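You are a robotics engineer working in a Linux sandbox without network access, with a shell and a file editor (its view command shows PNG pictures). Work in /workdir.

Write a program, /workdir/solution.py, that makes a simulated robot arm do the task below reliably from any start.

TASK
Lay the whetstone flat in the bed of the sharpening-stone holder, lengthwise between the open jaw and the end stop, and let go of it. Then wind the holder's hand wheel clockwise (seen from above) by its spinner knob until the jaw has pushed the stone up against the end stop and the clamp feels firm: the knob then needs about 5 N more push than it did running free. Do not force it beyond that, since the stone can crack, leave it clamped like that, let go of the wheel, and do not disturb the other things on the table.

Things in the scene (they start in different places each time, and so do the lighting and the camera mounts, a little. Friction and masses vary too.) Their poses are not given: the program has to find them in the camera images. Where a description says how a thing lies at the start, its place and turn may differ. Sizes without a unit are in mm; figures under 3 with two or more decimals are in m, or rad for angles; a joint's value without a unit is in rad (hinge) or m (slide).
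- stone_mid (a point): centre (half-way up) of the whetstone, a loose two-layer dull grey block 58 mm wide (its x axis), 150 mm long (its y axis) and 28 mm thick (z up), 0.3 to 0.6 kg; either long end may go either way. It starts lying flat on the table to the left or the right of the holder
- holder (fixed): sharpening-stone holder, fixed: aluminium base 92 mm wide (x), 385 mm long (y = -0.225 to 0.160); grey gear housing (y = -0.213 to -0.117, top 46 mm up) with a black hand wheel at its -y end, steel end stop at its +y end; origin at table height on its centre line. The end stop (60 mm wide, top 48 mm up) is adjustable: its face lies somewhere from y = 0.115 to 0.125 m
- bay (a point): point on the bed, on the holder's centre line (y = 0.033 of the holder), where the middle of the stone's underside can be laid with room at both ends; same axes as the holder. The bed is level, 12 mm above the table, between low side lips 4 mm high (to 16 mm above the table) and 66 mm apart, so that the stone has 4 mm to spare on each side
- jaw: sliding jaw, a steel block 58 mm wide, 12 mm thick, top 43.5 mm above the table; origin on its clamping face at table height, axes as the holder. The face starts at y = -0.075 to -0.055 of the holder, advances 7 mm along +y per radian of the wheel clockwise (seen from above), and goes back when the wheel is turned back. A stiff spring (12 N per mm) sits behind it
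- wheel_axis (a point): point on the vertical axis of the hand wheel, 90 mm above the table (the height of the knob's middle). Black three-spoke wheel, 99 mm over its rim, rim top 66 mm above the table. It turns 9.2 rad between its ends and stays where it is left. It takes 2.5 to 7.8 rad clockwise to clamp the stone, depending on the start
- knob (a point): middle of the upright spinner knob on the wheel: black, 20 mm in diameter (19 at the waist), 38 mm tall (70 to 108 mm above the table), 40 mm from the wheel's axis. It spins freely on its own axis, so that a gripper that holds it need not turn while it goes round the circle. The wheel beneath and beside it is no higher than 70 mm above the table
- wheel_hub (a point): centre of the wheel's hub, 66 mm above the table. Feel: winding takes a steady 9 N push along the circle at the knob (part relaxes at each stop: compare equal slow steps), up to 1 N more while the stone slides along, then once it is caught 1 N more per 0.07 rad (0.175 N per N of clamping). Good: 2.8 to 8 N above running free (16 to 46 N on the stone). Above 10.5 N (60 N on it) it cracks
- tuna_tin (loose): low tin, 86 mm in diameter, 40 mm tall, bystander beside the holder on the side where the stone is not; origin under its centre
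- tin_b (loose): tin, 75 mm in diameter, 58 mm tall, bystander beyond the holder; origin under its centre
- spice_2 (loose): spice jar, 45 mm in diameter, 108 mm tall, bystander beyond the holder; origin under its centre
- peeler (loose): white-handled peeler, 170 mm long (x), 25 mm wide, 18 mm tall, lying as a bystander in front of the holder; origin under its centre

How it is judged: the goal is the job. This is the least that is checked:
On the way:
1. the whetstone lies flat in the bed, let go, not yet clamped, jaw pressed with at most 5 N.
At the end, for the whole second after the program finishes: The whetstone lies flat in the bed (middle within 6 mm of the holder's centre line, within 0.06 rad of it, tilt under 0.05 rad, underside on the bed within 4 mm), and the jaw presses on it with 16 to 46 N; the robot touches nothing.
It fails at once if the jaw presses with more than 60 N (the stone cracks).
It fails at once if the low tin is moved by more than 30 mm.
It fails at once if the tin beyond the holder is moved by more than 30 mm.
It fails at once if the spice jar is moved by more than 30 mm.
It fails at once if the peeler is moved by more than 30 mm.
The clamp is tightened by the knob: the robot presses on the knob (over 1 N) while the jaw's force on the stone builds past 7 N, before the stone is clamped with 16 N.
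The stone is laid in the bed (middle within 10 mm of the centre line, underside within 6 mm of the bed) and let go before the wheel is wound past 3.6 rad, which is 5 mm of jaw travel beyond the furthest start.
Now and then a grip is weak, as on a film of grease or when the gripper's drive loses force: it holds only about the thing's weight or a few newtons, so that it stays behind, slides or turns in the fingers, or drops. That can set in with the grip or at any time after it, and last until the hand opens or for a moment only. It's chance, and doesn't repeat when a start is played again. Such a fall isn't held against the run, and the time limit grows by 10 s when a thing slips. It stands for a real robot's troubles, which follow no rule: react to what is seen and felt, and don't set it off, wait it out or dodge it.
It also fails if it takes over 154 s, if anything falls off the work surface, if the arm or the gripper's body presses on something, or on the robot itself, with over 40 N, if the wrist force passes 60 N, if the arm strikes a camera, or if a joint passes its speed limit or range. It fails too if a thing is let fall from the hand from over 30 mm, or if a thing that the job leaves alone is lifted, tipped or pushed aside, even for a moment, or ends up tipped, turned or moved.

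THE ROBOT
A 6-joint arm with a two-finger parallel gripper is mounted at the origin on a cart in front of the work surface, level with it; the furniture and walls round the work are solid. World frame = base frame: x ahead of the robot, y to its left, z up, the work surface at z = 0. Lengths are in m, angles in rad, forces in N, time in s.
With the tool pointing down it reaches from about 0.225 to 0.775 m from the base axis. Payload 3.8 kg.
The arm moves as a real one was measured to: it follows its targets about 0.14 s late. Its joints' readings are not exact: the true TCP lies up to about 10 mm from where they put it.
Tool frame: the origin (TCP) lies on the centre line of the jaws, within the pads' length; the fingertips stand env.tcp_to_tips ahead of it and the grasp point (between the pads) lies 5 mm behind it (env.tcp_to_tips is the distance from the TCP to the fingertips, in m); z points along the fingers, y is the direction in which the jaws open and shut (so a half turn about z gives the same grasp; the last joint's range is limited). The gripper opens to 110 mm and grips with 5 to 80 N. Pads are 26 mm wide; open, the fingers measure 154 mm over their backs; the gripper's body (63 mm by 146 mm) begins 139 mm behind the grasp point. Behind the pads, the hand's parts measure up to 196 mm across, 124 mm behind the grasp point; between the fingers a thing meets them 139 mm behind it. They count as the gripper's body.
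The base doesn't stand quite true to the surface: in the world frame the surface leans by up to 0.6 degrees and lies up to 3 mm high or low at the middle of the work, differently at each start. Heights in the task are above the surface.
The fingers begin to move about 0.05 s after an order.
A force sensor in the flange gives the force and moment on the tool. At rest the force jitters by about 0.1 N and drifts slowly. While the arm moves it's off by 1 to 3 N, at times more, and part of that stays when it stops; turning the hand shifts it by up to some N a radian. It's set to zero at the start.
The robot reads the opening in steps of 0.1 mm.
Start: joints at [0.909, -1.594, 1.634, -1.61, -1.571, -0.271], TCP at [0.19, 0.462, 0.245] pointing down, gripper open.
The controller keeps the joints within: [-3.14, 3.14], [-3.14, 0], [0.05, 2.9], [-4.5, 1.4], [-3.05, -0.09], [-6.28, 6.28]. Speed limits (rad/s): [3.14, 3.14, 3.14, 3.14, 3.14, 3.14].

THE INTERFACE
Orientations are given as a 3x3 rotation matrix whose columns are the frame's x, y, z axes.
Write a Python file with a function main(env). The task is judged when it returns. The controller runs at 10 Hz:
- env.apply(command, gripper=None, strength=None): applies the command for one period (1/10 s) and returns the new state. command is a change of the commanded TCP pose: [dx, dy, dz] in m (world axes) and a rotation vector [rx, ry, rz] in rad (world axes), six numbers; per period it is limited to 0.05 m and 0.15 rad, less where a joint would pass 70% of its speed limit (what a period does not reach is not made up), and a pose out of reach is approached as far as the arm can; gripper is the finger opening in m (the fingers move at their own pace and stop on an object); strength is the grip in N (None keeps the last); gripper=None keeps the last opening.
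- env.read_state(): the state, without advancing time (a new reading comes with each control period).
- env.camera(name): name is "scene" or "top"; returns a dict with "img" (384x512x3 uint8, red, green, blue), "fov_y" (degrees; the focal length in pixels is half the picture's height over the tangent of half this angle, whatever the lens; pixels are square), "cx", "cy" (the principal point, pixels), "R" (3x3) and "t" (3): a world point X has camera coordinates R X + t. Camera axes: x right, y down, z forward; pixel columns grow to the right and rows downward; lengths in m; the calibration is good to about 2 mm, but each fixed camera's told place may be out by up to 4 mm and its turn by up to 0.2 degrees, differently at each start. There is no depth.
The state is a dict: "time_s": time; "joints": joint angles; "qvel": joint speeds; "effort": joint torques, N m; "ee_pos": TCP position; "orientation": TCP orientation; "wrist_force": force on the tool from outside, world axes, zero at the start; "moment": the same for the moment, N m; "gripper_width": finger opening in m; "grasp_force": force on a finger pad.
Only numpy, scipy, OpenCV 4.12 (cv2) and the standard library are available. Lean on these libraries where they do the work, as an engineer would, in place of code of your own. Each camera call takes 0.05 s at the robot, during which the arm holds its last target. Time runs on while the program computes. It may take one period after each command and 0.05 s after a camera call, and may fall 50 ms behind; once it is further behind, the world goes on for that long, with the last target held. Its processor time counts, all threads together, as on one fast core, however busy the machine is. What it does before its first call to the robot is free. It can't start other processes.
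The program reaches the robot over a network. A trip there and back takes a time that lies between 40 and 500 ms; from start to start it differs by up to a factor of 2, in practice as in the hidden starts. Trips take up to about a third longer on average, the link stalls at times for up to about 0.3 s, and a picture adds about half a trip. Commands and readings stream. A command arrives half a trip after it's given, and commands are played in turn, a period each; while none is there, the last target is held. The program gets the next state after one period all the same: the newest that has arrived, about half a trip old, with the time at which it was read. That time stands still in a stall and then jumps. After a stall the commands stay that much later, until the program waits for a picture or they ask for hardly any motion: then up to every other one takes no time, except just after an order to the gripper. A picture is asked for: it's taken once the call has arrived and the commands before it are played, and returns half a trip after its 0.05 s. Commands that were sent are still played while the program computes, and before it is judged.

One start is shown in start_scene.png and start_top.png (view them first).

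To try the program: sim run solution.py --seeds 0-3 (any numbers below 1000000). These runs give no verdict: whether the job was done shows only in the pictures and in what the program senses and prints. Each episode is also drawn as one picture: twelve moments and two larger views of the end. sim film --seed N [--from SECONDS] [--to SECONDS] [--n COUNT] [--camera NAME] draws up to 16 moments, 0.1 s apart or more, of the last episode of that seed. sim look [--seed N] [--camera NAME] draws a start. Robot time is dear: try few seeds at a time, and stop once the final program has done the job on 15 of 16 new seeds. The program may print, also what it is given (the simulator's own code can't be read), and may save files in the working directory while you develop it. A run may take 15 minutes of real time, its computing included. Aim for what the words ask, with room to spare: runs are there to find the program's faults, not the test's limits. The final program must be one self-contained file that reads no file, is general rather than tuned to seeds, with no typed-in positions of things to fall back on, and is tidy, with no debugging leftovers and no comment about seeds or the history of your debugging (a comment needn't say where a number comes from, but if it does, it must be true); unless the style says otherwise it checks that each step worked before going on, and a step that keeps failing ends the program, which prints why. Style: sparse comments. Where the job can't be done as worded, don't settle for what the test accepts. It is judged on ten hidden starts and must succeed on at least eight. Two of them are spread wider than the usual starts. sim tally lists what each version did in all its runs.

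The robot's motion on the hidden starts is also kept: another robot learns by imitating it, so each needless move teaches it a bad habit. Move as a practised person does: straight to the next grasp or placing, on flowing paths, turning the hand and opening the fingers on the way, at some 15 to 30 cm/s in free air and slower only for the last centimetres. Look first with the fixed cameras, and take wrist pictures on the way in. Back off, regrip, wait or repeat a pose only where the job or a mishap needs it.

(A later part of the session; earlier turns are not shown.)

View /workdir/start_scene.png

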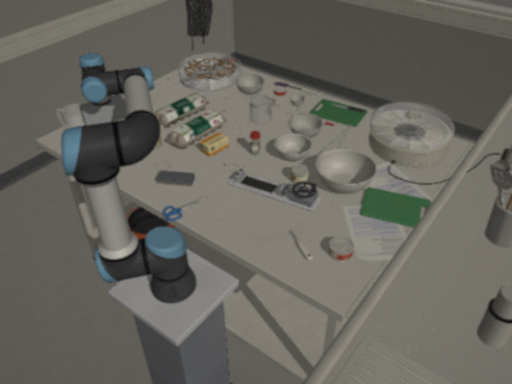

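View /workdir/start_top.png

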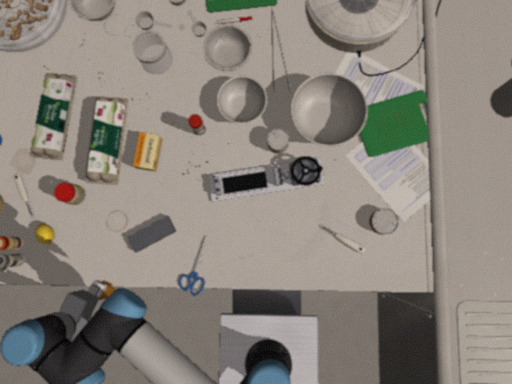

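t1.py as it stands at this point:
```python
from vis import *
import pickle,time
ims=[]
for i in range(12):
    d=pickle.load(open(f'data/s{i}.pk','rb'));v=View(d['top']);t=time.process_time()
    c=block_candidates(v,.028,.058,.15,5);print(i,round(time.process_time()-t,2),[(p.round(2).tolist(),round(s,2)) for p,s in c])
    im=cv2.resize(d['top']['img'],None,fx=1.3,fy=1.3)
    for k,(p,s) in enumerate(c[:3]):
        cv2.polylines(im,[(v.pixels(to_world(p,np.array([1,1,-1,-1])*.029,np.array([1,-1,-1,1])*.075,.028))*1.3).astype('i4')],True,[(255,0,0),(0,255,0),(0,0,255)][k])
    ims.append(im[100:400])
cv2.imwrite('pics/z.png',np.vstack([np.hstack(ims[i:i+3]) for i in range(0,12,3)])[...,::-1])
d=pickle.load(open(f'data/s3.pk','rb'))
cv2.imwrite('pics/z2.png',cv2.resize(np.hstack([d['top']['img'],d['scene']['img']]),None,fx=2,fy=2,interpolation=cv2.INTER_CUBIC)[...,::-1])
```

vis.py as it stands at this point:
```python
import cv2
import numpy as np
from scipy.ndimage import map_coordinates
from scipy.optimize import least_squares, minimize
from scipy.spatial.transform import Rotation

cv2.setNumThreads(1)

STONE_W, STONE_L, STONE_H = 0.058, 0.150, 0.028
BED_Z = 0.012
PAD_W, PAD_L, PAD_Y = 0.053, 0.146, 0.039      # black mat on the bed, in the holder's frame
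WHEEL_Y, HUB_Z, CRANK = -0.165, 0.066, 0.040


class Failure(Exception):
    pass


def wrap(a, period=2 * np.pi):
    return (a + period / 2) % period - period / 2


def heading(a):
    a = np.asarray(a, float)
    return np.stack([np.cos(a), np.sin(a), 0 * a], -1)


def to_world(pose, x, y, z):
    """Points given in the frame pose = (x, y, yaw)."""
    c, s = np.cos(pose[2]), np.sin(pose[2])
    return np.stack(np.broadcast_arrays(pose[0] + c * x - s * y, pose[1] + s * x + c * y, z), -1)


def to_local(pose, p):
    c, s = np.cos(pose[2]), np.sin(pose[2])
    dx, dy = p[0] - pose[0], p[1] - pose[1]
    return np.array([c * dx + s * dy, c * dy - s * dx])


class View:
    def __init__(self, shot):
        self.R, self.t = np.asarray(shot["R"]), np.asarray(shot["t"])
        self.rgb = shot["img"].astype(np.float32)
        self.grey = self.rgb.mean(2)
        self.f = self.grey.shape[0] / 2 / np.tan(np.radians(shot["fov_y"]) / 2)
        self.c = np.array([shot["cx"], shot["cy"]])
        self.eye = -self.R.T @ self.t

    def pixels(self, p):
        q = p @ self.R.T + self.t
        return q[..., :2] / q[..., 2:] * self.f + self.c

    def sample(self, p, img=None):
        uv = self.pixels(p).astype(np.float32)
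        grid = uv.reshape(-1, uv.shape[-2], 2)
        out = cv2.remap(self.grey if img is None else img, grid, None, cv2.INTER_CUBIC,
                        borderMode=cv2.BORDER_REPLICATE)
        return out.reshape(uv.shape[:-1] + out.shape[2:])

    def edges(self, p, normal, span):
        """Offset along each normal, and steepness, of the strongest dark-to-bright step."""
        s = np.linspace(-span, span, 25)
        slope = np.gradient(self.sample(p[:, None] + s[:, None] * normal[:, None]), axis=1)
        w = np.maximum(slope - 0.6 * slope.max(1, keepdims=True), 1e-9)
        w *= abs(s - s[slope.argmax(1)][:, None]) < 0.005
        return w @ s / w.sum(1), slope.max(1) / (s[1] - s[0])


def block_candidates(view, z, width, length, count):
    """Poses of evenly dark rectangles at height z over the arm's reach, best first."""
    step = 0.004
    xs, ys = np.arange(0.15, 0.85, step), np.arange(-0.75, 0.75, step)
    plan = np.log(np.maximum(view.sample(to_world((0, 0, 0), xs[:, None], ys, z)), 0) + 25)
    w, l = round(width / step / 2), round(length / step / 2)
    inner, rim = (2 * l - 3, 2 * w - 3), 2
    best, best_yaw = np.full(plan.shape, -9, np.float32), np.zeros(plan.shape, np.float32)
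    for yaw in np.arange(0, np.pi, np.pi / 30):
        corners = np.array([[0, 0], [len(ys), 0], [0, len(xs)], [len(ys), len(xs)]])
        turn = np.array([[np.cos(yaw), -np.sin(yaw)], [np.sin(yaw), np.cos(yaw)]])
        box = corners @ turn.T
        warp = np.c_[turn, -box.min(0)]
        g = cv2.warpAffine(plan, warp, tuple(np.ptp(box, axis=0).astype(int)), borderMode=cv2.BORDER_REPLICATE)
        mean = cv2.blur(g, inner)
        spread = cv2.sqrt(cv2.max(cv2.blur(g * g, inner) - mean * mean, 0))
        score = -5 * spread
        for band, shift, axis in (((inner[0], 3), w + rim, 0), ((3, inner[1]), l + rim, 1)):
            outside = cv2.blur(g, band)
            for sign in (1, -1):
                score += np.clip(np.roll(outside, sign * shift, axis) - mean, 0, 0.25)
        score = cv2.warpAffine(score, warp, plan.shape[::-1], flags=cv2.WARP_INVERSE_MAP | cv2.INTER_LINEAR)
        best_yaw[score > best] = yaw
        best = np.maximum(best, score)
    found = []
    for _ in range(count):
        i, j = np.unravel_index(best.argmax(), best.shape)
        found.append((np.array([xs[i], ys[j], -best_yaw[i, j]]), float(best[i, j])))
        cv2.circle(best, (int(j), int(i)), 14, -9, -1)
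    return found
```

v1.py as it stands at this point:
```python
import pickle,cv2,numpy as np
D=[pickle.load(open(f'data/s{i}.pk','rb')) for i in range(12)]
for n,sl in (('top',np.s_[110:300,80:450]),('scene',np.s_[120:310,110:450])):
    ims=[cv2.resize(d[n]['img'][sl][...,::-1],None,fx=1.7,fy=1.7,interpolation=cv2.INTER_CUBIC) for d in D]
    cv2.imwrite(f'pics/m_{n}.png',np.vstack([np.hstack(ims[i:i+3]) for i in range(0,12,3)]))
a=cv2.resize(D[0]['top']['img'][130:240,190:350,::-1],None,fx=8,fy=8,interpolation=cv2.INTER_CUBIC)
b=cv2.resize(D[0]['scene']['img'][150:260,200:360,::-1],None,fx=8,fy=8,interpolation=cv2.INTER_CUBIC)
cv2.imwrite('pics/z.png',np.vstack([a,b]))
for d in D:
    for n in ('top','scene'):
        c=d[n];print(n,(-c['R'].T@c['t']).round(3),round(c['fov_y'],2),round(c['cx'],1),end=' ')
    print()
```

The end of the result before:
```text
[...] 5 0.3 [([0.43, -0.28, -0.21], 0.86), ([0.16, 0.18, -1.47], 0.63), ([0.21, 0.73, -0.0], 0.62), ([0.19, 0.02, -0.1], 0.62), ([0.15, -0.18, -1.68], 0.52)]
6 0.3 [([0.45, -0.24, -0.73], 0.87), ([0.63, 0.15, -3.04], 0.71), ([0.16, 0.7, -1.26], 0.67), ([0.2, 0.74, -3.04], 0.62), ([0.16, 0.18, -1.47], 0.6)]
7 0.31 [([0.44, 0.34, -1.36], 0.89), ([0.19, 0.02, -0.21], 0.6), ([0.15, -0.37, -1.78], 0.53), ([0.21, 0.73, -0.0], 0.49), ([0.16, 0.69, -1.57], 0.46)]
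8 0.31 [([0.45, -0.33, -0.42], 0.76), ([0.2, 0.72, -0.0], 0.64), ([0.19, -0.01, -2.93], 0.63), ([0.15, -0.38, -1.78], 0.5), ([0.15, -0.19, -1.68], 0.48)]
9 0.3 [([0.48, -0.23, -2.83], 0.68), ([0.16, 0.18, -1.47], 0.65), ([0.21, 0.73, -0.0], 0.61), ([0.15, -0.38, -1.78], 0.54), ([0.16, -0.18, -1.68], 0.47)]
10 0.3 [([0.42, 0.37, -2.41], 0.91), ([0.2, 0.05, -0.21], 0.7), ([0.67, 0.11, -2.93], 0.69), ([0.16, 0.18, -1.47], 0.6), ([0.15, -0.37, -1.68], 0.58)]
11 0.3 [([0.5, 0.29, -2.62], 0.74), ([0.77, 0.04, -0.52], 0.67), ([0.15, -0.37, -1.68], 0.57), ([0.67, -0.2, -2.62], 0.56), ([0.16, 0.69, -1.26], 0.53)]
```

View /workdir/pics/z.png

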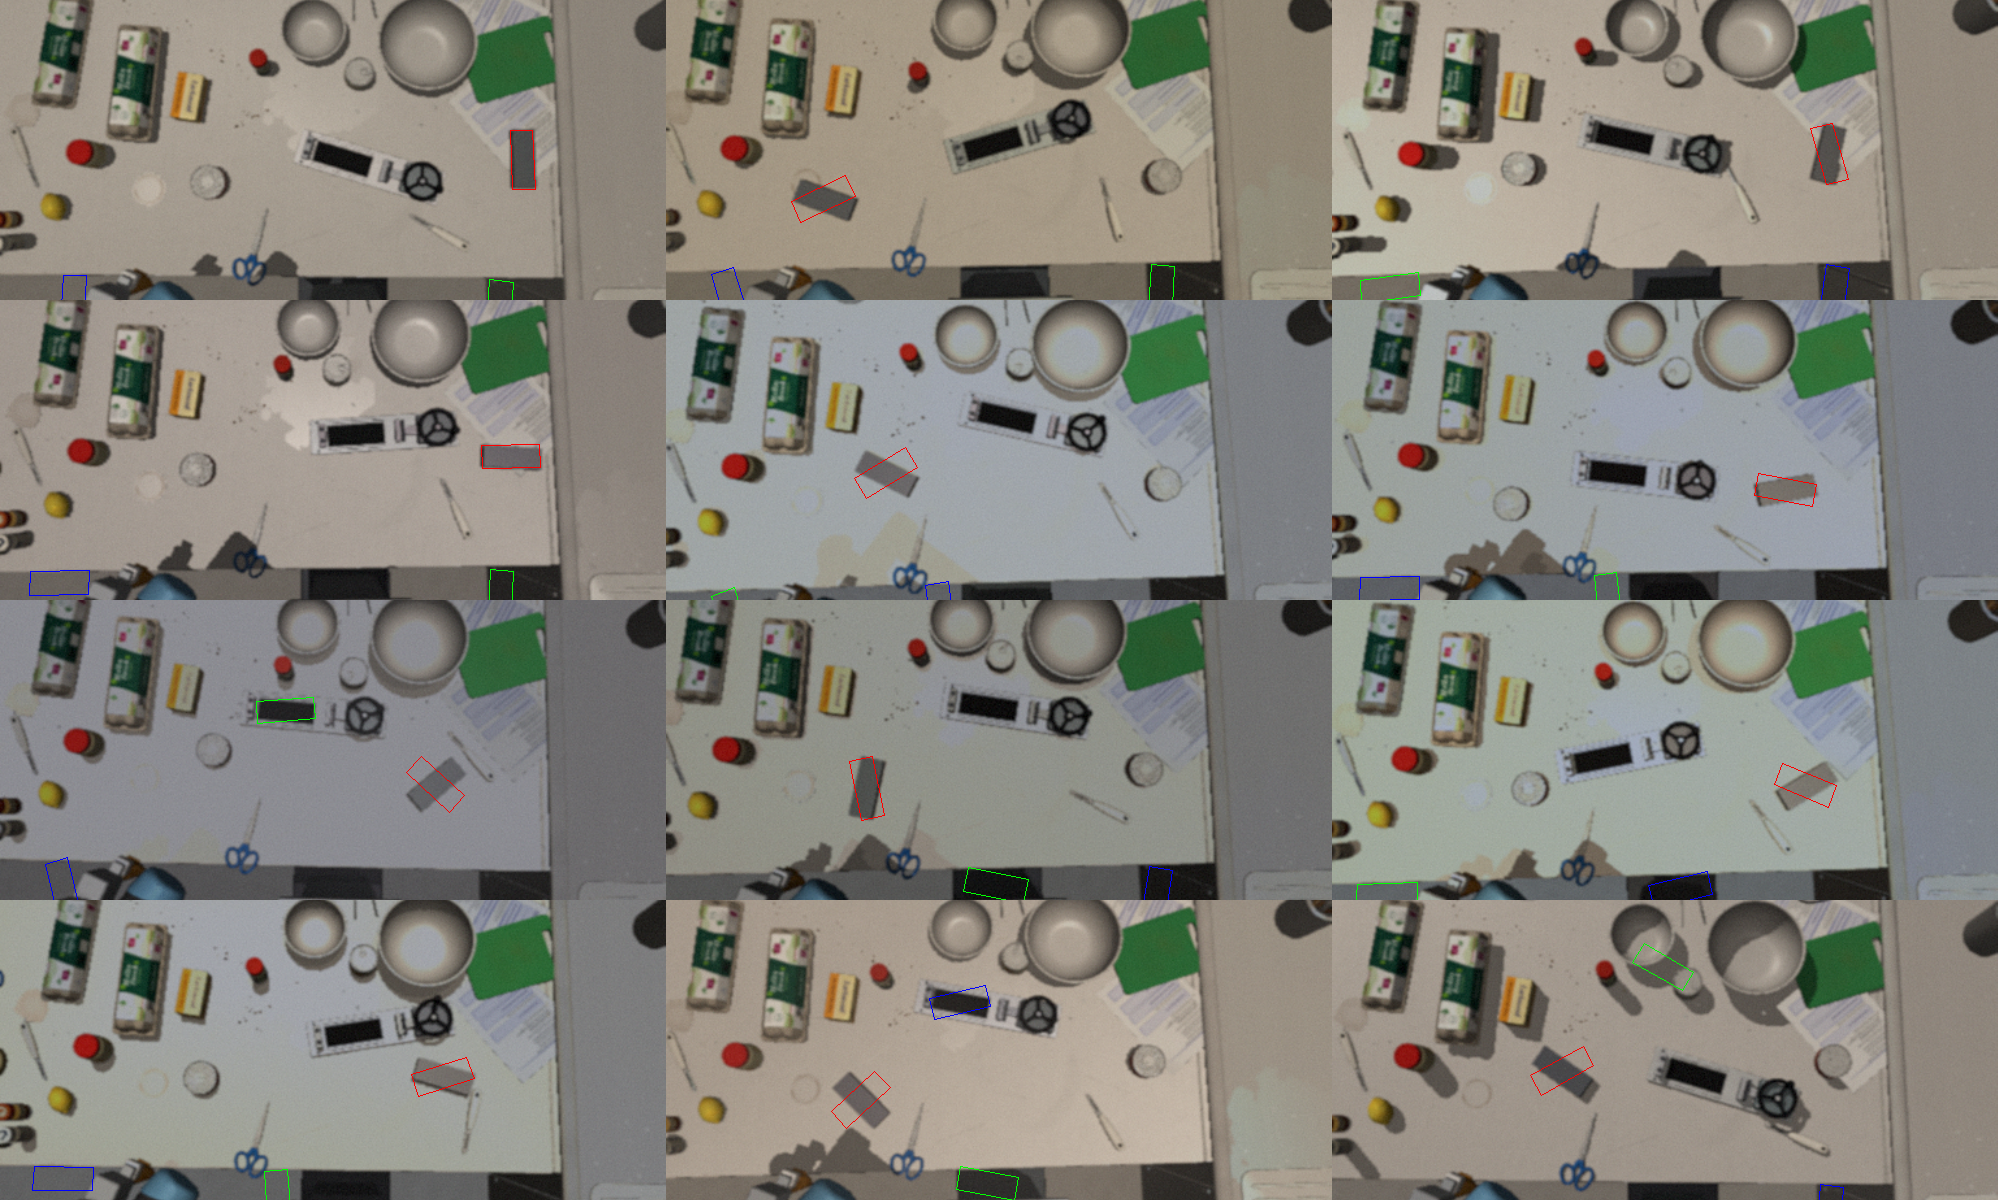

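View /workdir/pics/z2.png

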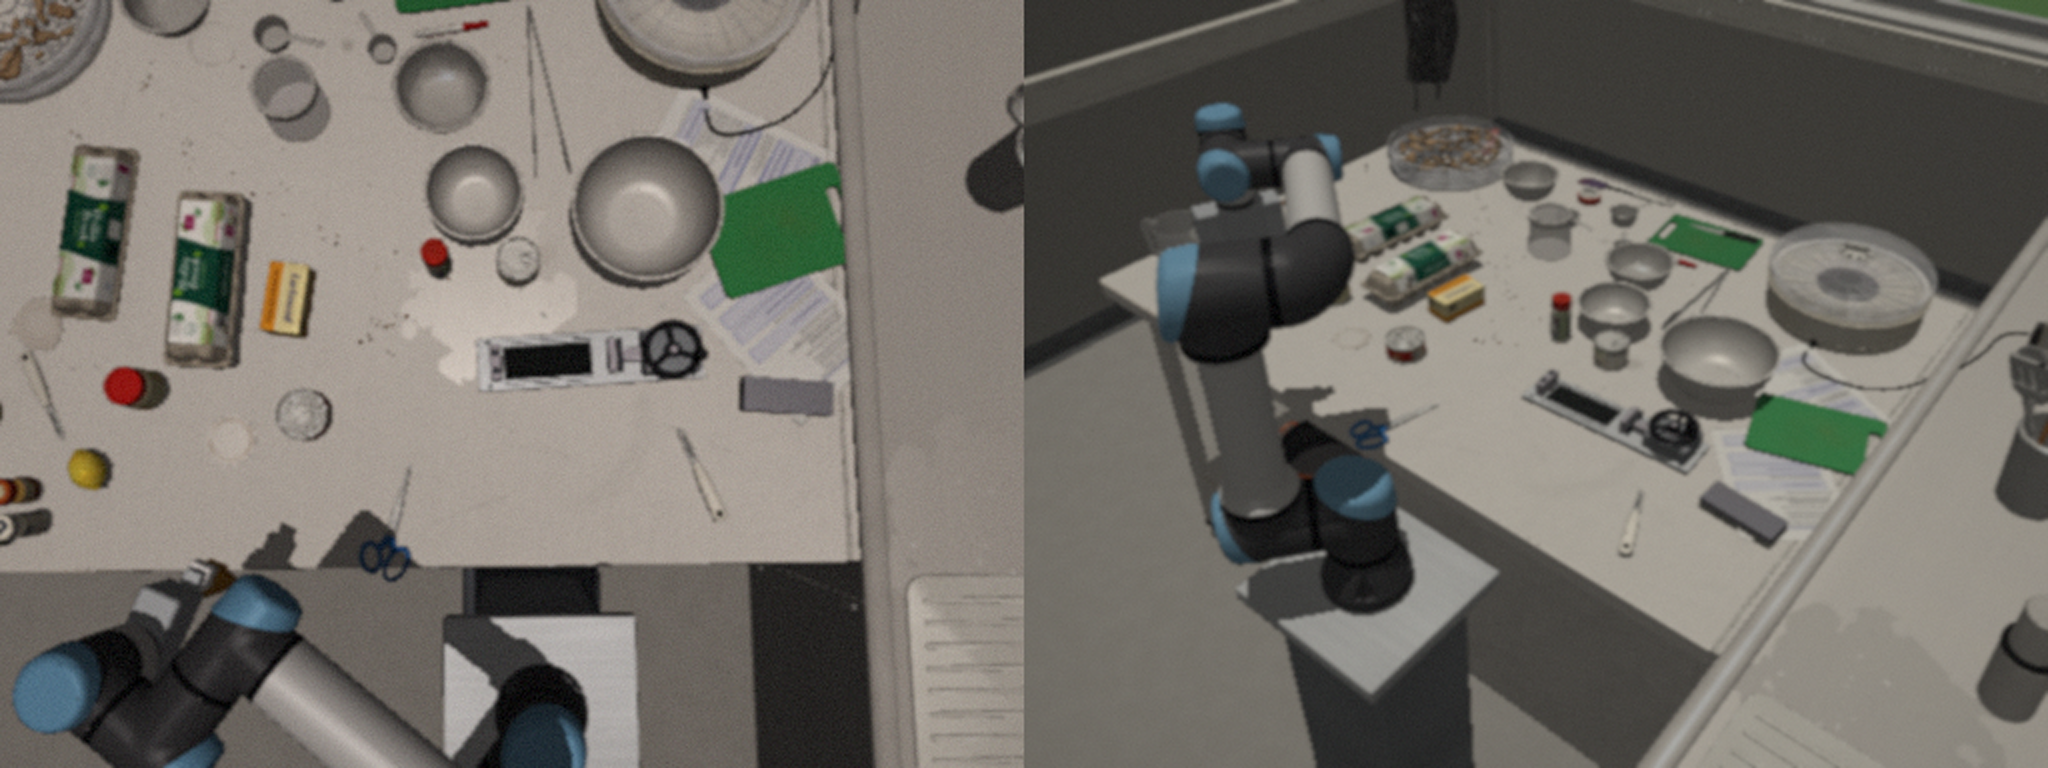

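```bash
cd /workdir; sed -i 's/-best_yaw\[i, j\]/best_yaw[i, j]/; s/np.arange(0.15, 0.85, step), np.arange(-0.75, 0.75, step)/np.arange(0.2, 0.8, step), np.arange(-0.68, 0.68, step)/' vis.py
cat >> vis.py <<'E'


def outline(width, length, n=16, part=0.85):
    """Points and outward normals along the four sides of a rectangle."""
    t, one = np.linspace(-part, part, n), np.ones(n)
    p = np.vstack([np.c_[one, t], np.c_[-one, t], np.c_[t, one], np.c_[t, -one]]) * [width / 2, length / 2]
    return p, np.repeat([[1., 0], [-1, 0], [0, 1], [0, -1]], n, 0)


def fit_outline(view, pose, p, normal, z, spans):
    """Slides a dark outline onto the picture's edges; also gives the share of points that fit."""
    pose = np.array(pose, float)
    for span in spans:
        turn = (0, 0, pose[2])
        n = to_world(turn, *normal.T, 0)
        offset, steep = view.edges(to_world(pose, *p.T, z), n, span)
        weight = np.clip(steep / max(np.median(steep), 1e-6), 0, 1)
        jac = np.c_[n[:, :2], p[:, 0] * normal[:, 1] - p[:, 1] * normal[:, 0]]
        step = least_squares(lambda d: weight * (jac @ d - offset), np.zeros(3), lambda d: weight[:, None] * jac,
                             loss="cauchy", f_scale=0.0012, x_scale=[1, 1, 10]).x
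        pose += step
    return pose, np.mean(abs(jac @ step - offset) < 0.0025)


def fit_holder(view, pose):
    p, normal = outline(PAD_W, PAD_L, 24)
    ring = heading(np.linspace(0, 2 * np.pi, 40, endpoint=False))[:, :2]
    z = np.r_[np.full(len(p), BED_Z), np.full(len(ring), 0.061)]
    p = np.vstack([p + [0, PAD_Y], ring * 0.049 + [0, WHEEL_Y]])
    return fit_outline(view, pose, p, np.vstack([normal, ring]), z, (0.012, 0.007, 0.005))


def find_holder(top):
    step = 0.003
    xs, ys = np.arange(0.25, 0.85, step), np.arange(-0.5, 0.5, step)
    plan = top.sample(to_world((0, 0, 0), xs[:, None], ys, BED_Z))
    ring = heading(np.linspace(0, 2 * np.pi, 24, endpoint=False))
    table, best = np.median(plan), (0, None)
    for level in (0.3, 0.45, 0.6):
        dark = cv2.morphologyEx((plan < level * table).astype(np.uint8), cv2.MORPH_OPEN, np.ones((7, 7)))
        for contour in cv2.findContours(dark, cv2.RETR_EXTERNAL, cv2.CHAIN_APPROX_SIMPLE)[0]:
            (j, i), (a, b), angle = cv2.minAreaRect(contour)
            if abs(max(a, b) * step - PAD_L) > 0.03 or abs(min(a, b) * step - PAD_W) > 0.015:
                continue
            for flip in (0, np.pi):
                yaw = wrap(flip - np.radians(angle if a > b else angle + 90))
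                origin = to_world((xs[0] + i * step, ys[0] + j * step, yaw), 0, -PAD_Y, 0)
                pose = np.r_[origin[:2], yaw]
                if np.median(top.sample(to_world(pose, 0, WHEEL_Y, 0.06) + 0.043 * ring)) > 0.7 * table:
                    continue
                pose, share = fit_holder(top, pose)
                if share > best[0]:
                    best = share, pose
        if best[0] > 0.7:
            break
    if best[0] < 0.5:
        raise Failure("the holder is not to be seen")
    return best[1]


def find_hub(top, holder):
    """The wheel's axis, from the bright cap on its hub."""
    hub = to_world(holder, 0, WHEEL_Y, HUB_Z)
    s = np.linspace(-0.009, 0.009, 13)
    for _ in range(2):
        grid = to_world((hub[0], hub[1], 0), s[:, None], s, HUB_Z)
        g = top.sample(grid) * (np.hypot(s[:, None], s) <= 0.009)
        w = np.maximum(g - 0.6 * g.max(), 1e-9)
        hub = np.tensordot(w, grid, 2) / w.sum()
    return hub


def find_knob(top, scene, holder, scene_holder):
    """Direction of the knob from the wheel's axis: along the spoke that carries a dark post."""
    hub = find_hub(top, holder)
    angles = np.linspace(0, 2 * np.pi, 180, endpoint=False)
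    radii = np.linspace(0.017, 0.031, 6)
    g = top.sample(hub - [0, 0, 0.006] + heading(angles)[:, None] * radii[:, None]).mean(1)
    g = np.minimum(g, np.percentile(g, 60))
    spokes = np.angle(-(g * np.exp(3j * angles)).sum()) / 3 + np.arange(3) * 2 * np.pi / 3
    post = np.array([[x, y, z - HUB_Z] for x in (-0.005, 0.005) for y in (-0.005, 0.005)
                     for z in np.linspace(0.08, 0.106, 6)])
    scene_hub = to_world(scene_holder, 0, WHEEL_Y, HUB_Z)
    light = sum(view.sample(centre + CRANK * heading(spokes)[:, None] + post).mean(1) / np.median(view.grey)
                for view, centre in ((top, hub), (scene, scene_hub)))
    return wrap(spokes[light.argmin()]), light


def fit_stone(view, pose, floor=0.0):
    """Pose of the stone from its silhouette: the lower edge of sides that face the camera, else the upper."""
    p, normal = outline(STONE_W, STONE_L)
    facing = ((view.eye - to_world(pose, *p.T, 0)) * to_world((0, 0, pose[2]), *normal.T, 0)).sum(1) > 0
    return fit_outline(view, pose, p, normal, floor + np.where(facing, 0, STONE_H), (0.012, 0.007, 0.005))


def fit_face(view, pose, z):
    """Pose of the stone's top face as the rectangle that covers most of its colour; and that share."""
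    x, y = np.meshgrid(np.linspace(-1, 1, 15) * (STONE_W / 2 - 0.001), np.linspace(-1, 1, 35) * (STONE_L / 2 - 0.001))
    rgb = cv2.GaussianBlur(view.rgb, (0, 0), 0.6)
    colour = np.median(view.sample(to_world(pose, 0.6 * x, 0.8 * y, z), rgb), (0, 1))
    alike = np.exp(-((rgb - colour) ** 2).mean(2) / (0.2 * colour.mean() + 2) ** 2).astype(np.float32)

    def cover(q):
        uv = view.pixels(to_world(q, x, y, z))
        return map_coordinates(alike, [uv[..., 1], uv[..., 0]], order=1).mean()

    simplex = pose + np.vstack([np.zeros(3), np.diag([0.005, 0.005, 0.06])])
    fit = minimize(lambda q: -cover(q), pose, method="Nelder-Mead",
                   options={"initial_simplex": simplex, "xatol": 3e-4, "fatol": 1e-3})
    return fit.x, -fit.fun, colour
E
cat > t1.py <<'E'
from vis import *
import pickle,time
np.set_printoptions(suppress=True,linewidth=200)
ims=[]
for i in range(12):
    d=pickle.load(open(f'data/s{i}.pk','rb'));v=View(d['top']);s=View(d['scene']);t=time.process_time()
    h=find_holder(v);hs,sh=fit_holder(s,h);k,l=find_knob(v,s,h,hs)
    print(i,h.round(4),((hs-h)*1e3).round(1),round(sh,2),(to_local(h,find_hub(v,h))*1e3).round(1),round(wrap(h[2]-k),2),l.round(2),round(time.process_time()-t,2))
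    c=block_candidates(v,.028,.058,.15,3)
    for p,sc in c:
        q,cov,col=fit_face(v,p,.028);q2,sh=fit_stone(v,q);q3,cov3,_=fit_face(s,q+np.r_[(hs-h)[:2],0],.028)
        print('    ',q.round(3),round(sc,2),round(cov,2),col.round(),((q2-q)*1e3).round(1),round(sh,2),((q3-q)*1e3).round(1),round(cov3,2))
def ray(v,u,w): return v.eye,v.R.T@np.array([(u-v.c[0])/v.f,(w-v.c[1])/v.f,1])
d=pickle.load(open(f'data/s3.pk','rb'));v=View(d['top']);s=View(d['scene'])
for z in (0,.05,.1,.15,.2,.25):
    o=[]
    for vv,u,w in ((v,429,281),(v,418,30),(s,343,331),(s,500,125)):
        e,r=ray(vv,u,w);o.append((e+r*(z-e[2])/r[2])[:2].round(3))
    print(z,o)
E
python3 t1.py
```

```text
0 [ 0.5225 -0.0158 -0.2958] [-0.7  1.2 -1.6] 0.87 [   0.3 -165.7] 1.81 [1.95 1.11 0.69] 0.06
     [ 0.533 -0.436  1.535] 0.88 0.88 [76. 77. 75.] [ 1.6 -5.1 33.4] 0.89 [ -6.4 -11.8  19.1] 0.9
     [ 0.777 -0.361  1.449] 0.66 0.98 [41. 96. 50.] [  -3.1    8.7 -130.1] 0.62 [-26.  -13.4 132.7] 0.99
     [ 0.807 -0.48   1.787] 0.6 0.98 [42. 96. 50.] [-2.7 -9.7 58.9] 0.66 [-28.6   8.4  84.3] 0.99
1 [0.5505 0.0046 0.266 ] [ 6.5 -2.3 -9.9] 0.83 [   1.  -165.6] 2.7 [1.29 1.7  0.38] 0.05
     [0.405 0.465 2.78 ] 0.92 0.91 [81. 80. 76.] [0.4 5.3 3.1] 0.95 [ 2.1  0.7 12.3] 0.83
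     [ 0.77  -0.353  1.476] 0.63 0.98 [41. 96. 47.] [-11.8   6.8 -66.7] 0.53 [-20.2  -1.  374.7] 1.0
     [ 0.804 -0.473  1.813] 0.59 0.98 [42. 96. 47.] [ -4.7 -10.5  48.2] 0.7 [-13.2 -16.2 -17.2] 0.99
2 [ 0.562   0.1014 -0.2495] [-2.8  6.5 -3.7] 0.75 [   0.4 -166. ] 2.4 [0.78 1.68 0.78] 0.03
     [ 0.515 -0.386  1.29 ] 0.91 0.91 [83. 80. 77.] [ 0.7 -4.5 -8.5] 0.88 [-12.2  -2.7 -33. ] 0.83
     [ 0.81  -0.477  1.783] 0.61 0.98 [44. 99. 50.] [ -4.8 -10.5  36.8] 0.62 [ -26.8   -3.5 -138.8] 0.99
     [ 0.109 -0.431  2.477] 0.56 0.99 [53. 49. 45.] [0.1 8.1 9.2] 0.53 [-10.1  -7.   72.6] 1.0
3 [ 0.5781 -0.0643  0.0461] [-1.3  1.2 -8.7] 0.88 [  -0.1 -165.3] 1.97 [1.18 1.46 0.5 ] 0.03
     [ 0.508 -0.421 -0.072] 0.8 0.9 [104.  99. 102.] [ 1.4 -3.9 -1.5] 0.98 [-3.9 -7.6  2.5] 0.83
     [ 0.774 -0.362  1.471] 0.65 0.99 [41. 97. 51.] [ -0.6   3.3 -50.9] 0.48 [-23.3  -1.3 221.9] 1.0
     [ 0.807 -0.483  1.785] 0.59 0.98 [42. 96. 50.] [-2.7 -9.9 67.5] 0.72 [-14.7  -6.9   7.3] 0.99
4 [ 0.6371 -0.0368 -0.2543] [2.3 2.9 9.6] 0.9 [  -0.4 -164.9] 0.63 [0.6  1.81 1.01] 0.03
     [0.508 0.308 2.649] 0.88 0.9 [103. 100. 101.] [ 1.2  3.2 -7.2] 0.98 [ -7.    5.8 -14.9] 0.88
     [ 0.801 -0.479  1.79 ] 0.59 0.98 [ 50. 117.  59.] [-4.8 -9.6 49.2] 0.72 [-10.7  -8.9   2.2] 0.99
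     [ 0.766 -0.358  1.485] 0.56 0.99 [ 49. 117.  59.] [ -10.6    7.6 -116.3] 0.58 [-16.4  -2.8 199.7] 1.0
5 [ 0.4837  0.1172 -0.1278] [-0.1  0.2 -8.4] 0.75 [  -0.7 -166.1] 2.15 [0.93 1.62 0.88] 0.03
     [ 0.437 -0.28   0.163] 0.82 0.92 [117. 111. 104.] [-0.1  1.1  1.7] 0.94 [-4.4 -7.3 11. ] 0.84
     [ 0.771 -0.358  1.486] 0.58 0.99 [ 49. 113.  56.] [ -8.5   4.2 -62.1] 0.55 [-24.   -8.3 140.3] 0.99
     [ 0.805 -0.476  1.797] 0.57 0.98 [ 50. 112.  56.] [14.4 -4.1 44. ] 0.64 [-20.5 -13.6  -2. ] 0.99
6 [ 0.6325  0.112  -0.0749] [6.6 6.4 0.8] 0.83 [   0.8 -166. ] 1.24 [2.04 1.34 0.83] 0.03
     [ 0.45  -0.241  0.709] 0.88 0.96 [ 97.  97. 100.] [ 1.2 -2.9  0.6] 0.92 [ 2.5  2.7 -8.3] 0.89
     [0.631 0.152 3.042] 0.65 0.64 [34. 33. 34.] [ 0.1  0.7 30.5] 0.5 [ -5.   -1.4 107.7] 0.53
     [ 0.777 -0.36   1.507] 0.6 0.98 [47. 99. 57.] [ -4.5   6.1 -99.3] 0.59 [-20.6   2.6 238.2] 1.0
7 [ 0.6388 -0.0028 -0.1697] [ -2.8  -0.8 -10.5] 0.77 [   0.7 -166.1] 1.43 [1.48 1.18 0.68] 0.03
     [0.441 0.341 1.364] 0.9 0.88 [78. 80. 77.] [ 0.8  4.5 -0.6] 1.0 [ -4.5   3.  -18.4] 0.81
     [ 0.777 -0.359  1.47 ] 0.64 0.98 [37. 90. 46.] [ -0.7   4.5 -83.7] 0.61 [-31.9  -8.6 181.6] 1.0
     [ 0.812 -0.477  1.787] 0.55 0.98 [38. 90. 46.] [ -6.6 -10.6  49.9] 0.7 [-48.9  57.9  10.5] 0.98
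8 [0.5393 0.1477 0.1704] [8.8 2.  3.5] 0.88 [   0.5 -165.6] 1.26 [1.94 1.08 0.84] 0.03
     [ 0.448 -0.338  0.505] 0.76 0.94 [122. 117. 109.] [-1.7 -0.1  4.5] 0.97 [4.4 0.3 8.4] 0.9
     [ 0.804 -0.481  1.797] 0.61 0.98 [ 51. 115.  56.] [-2.9 -9.4 48.4] 0.66 [ -29.8   64.9 -242.5] 0.99
     [ 0.77  -0.361  1.497] 0.6 0.99 [ 51. 116.  56.] [ -11.6    9.4 -128.5] 0.56 [-10.1  -6.  124.6] 1.0
9 [ 0.5997 -0.0418  0.1597] [-1.2  5.1 -4.2] 0.88 [   1.7 -165.6] 0.26 [0.39 1.26 1.04] 0.03
     [ 0.482 -0.234  2.867] 0.69 0.91 [116. 110. 106.] [ -4.5  -0.3 -17.2] 0.73 [-5.6  1.   1.2] 0.84
     [ 0.777 -0.358  1.493] 0.65 0.98 [ 44. 105.  53.] [-14.4   5.9 -49.4] 0.55 [-25.    1.2 221.4] 0.99
     [ 0.815 -0.478  1.808] 0.55 0.98 [ 45. 104.  53.] [ -8.3 -10.   23.2] 0.61 [ -24.3    1.6 -233.5] 0.99
10 [ 0.6592  0.0714 -0.2148] [ 8.3  3.8 -3.2] 0.83 [   0.6 -165.7] 1.92 [1.54 1.35 0.77] 0.03
     [0.42  0.369 2.342] 0.9 0.94 [103.  95.  94.] [-0.9  3.1  1.3] 1.0 [4.1 5.4 8.8] 0.89
     [0.664 0.107 2.923] 0.7 0.62 [38. 35. 33.] [-1.1  4.9  1.3] 0.62 [-4.5 -4.2 76.1] 0.57
     [ 0.774 -0.357  1.49 ] 0.64 0.99 [ 44. 100.  51.] [ -3.    4.9 -93.7] 0.47 [-20.7   2.2 341.9] 1.0
11 [ 0.4832 -0.081  -0.2836] [-3.4 -2.2 -2.3] 0.88 [   0.  -164.9] 0.36 [0.73 1.67 0.8 ] 0.03
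     [0.497 0.292 2.561] 0.74 0.87 [72. 71. 73.] [  4.    4.6 -15.3] 0.94 [ -6.3   2.7 -56. ] 0.85
     [0.775 0.038 0.675] 0.61 0.84 [89. 84. 78.] [ 2.1 -2.8  6.8] 0.56 [  9.4  14.1 330.9] 0.83
     [ 0.803 -0.479  1.776] 0.6 0.98 [41. 93. 48.] [-10.8 -11.2  51.8] 0.62 [-20.5 -12.9   3.5] 0.99
0 [array([ 0.232, -0.536]), array([ 1.111, -0.551]), array([ 0.21 , -0.533]), array([ 1.829, -0.536])]
0.05 [array([ 0.237, -0.516]), array([ 1.085, -0.53 ]), array([ 0.175, -0.546]), array([ 1.729, -0.549])]
0.1 [array([ 0.243, -0.496]), array([ 1.059, -0.509]), array([ 0.14 , -0.559]), array([ 1.629, -0.562])]
0.15 [array([ 0.249, -0.476]), array([ 1.033, -0.488]), array([ 0.105, -0.572]), array([ 1.529, -0.574])]
0.2 [array([ 0.254, -0.456]), array([ 1.007, -0.468]), array([ 0.069, -0.585]), array([ 1.429, -0.587])]
0.25 [array([ 0.26 , -0.435]), array([ 0.982, -0.447]), array([ 0.034, -0.598]), array([ 1.329, -0.6  ])]
```

```bash
cd /workdir; python3 - <<'E'
s=open('vis.py').read()
a=s.index('    post = np.array');b=s.index('def fit_stone')
s=s[:a]+'''    scene_hub = to_world(scene_holder, 0, WHEEL_Y, HUB_Z)
    across = np.cross(scene_hub - scene.eye, [0, 0, 1])
    across /= np.linalg.norm(across)
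    rise = np.linspace(0.086, 0.110, 8)[:, None] - HUB_Z
    contrast = []
    for a in spokes:
        post = scene_hub + CRANK * heading(a) + rise * [0, 0, 1]
        g = scene.sample(post + np.linspace(-0.02, 0.02, 11)[:, None, None] * across)
        g = np.log(np.maximum(g, 0) + 10).mean(1)
        contrast.append(max(min(g[k - 4], g[k + 4]) - g[k - 1:k + 2].mean() for k in (4, 5, 6)))
    return wrap(spokes[np.argmax(contrast)]), np.array(contrast), spokes


'''+s[b:]
open('vis.py','w').write(s)
E
cat > t2.py <<'E'
from vis import *
import pickle,time
np.set_printoptions(suppress=True,linewidth=200)
ims=[]
for i in range(12):
    d=pickle.load(open(f'data/s{i}.pk','rb'));v=View(d['top']);s=View(d['scene']);t=time.process_time()
    h=find_holder(v);hs,sh=fit_holder(s,h);k,l,sp=find_knob(v,s,h,hs)
    print(i,round(wrap(h[2]-k),2),l.round(2))
    for vv,hh in ((s,hs),(v,h)):
        c=vv.pixels(to_world(hh,0,WHEEL_Y,.07)).astype(int)-22
        im=cv2.resize(np.clip(255*(np.clip(vv.rgb[c[1]:c[1]+44,c[0]:c[0]+44],0,255)/255)**.7,0,255).astype('u1'),None,fx=7,fy=7,interpolation=cv2.INTER_CUBIC)
        for a in sp:
            P=np.array([to_world(hh,0,WHEEL_Y,z)+.04*heading(a) for z in (.07,.108)])
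            cv2.polylines(im,[((vv.pixels(P)-c+.5)*7).astype('i4')],False,(255,0,0) if abs(wrap(a-k))<.1 else (0,255,0))
        ims.append(im)
cv2.imwrite('pics/z.png',np.vstack([np.hstack(ims[i:i+6]) for i in range(0,24,6)])[...,::-1])
E
python3 t2.py
```

View /workdir/pics/z.png

```text
0 1.81 [-0.    0.23  0.48]
1 2.7 [-0.02 -0.06  0.62]
2 0.3 [0.99 0.   0.02]
3 1.97 [-0.02 -0.38  1.21]
4 0.63 [ 0.49 -0.32  0.19]
5 0.06 [1.14 0.11 0.13]
6 1.24 [-0.24 -0.04  0.24]
7 1.43 [-0.17 -0.06  0.39]
8 1.26 [-0.   -0.03  0.53]
9 0.26 [ 0.91 -0.29  0.26]
10 1.92 [-0.12  0.08  0.54]
11 0.36 [ 1.13  0.05 -0.01]
```

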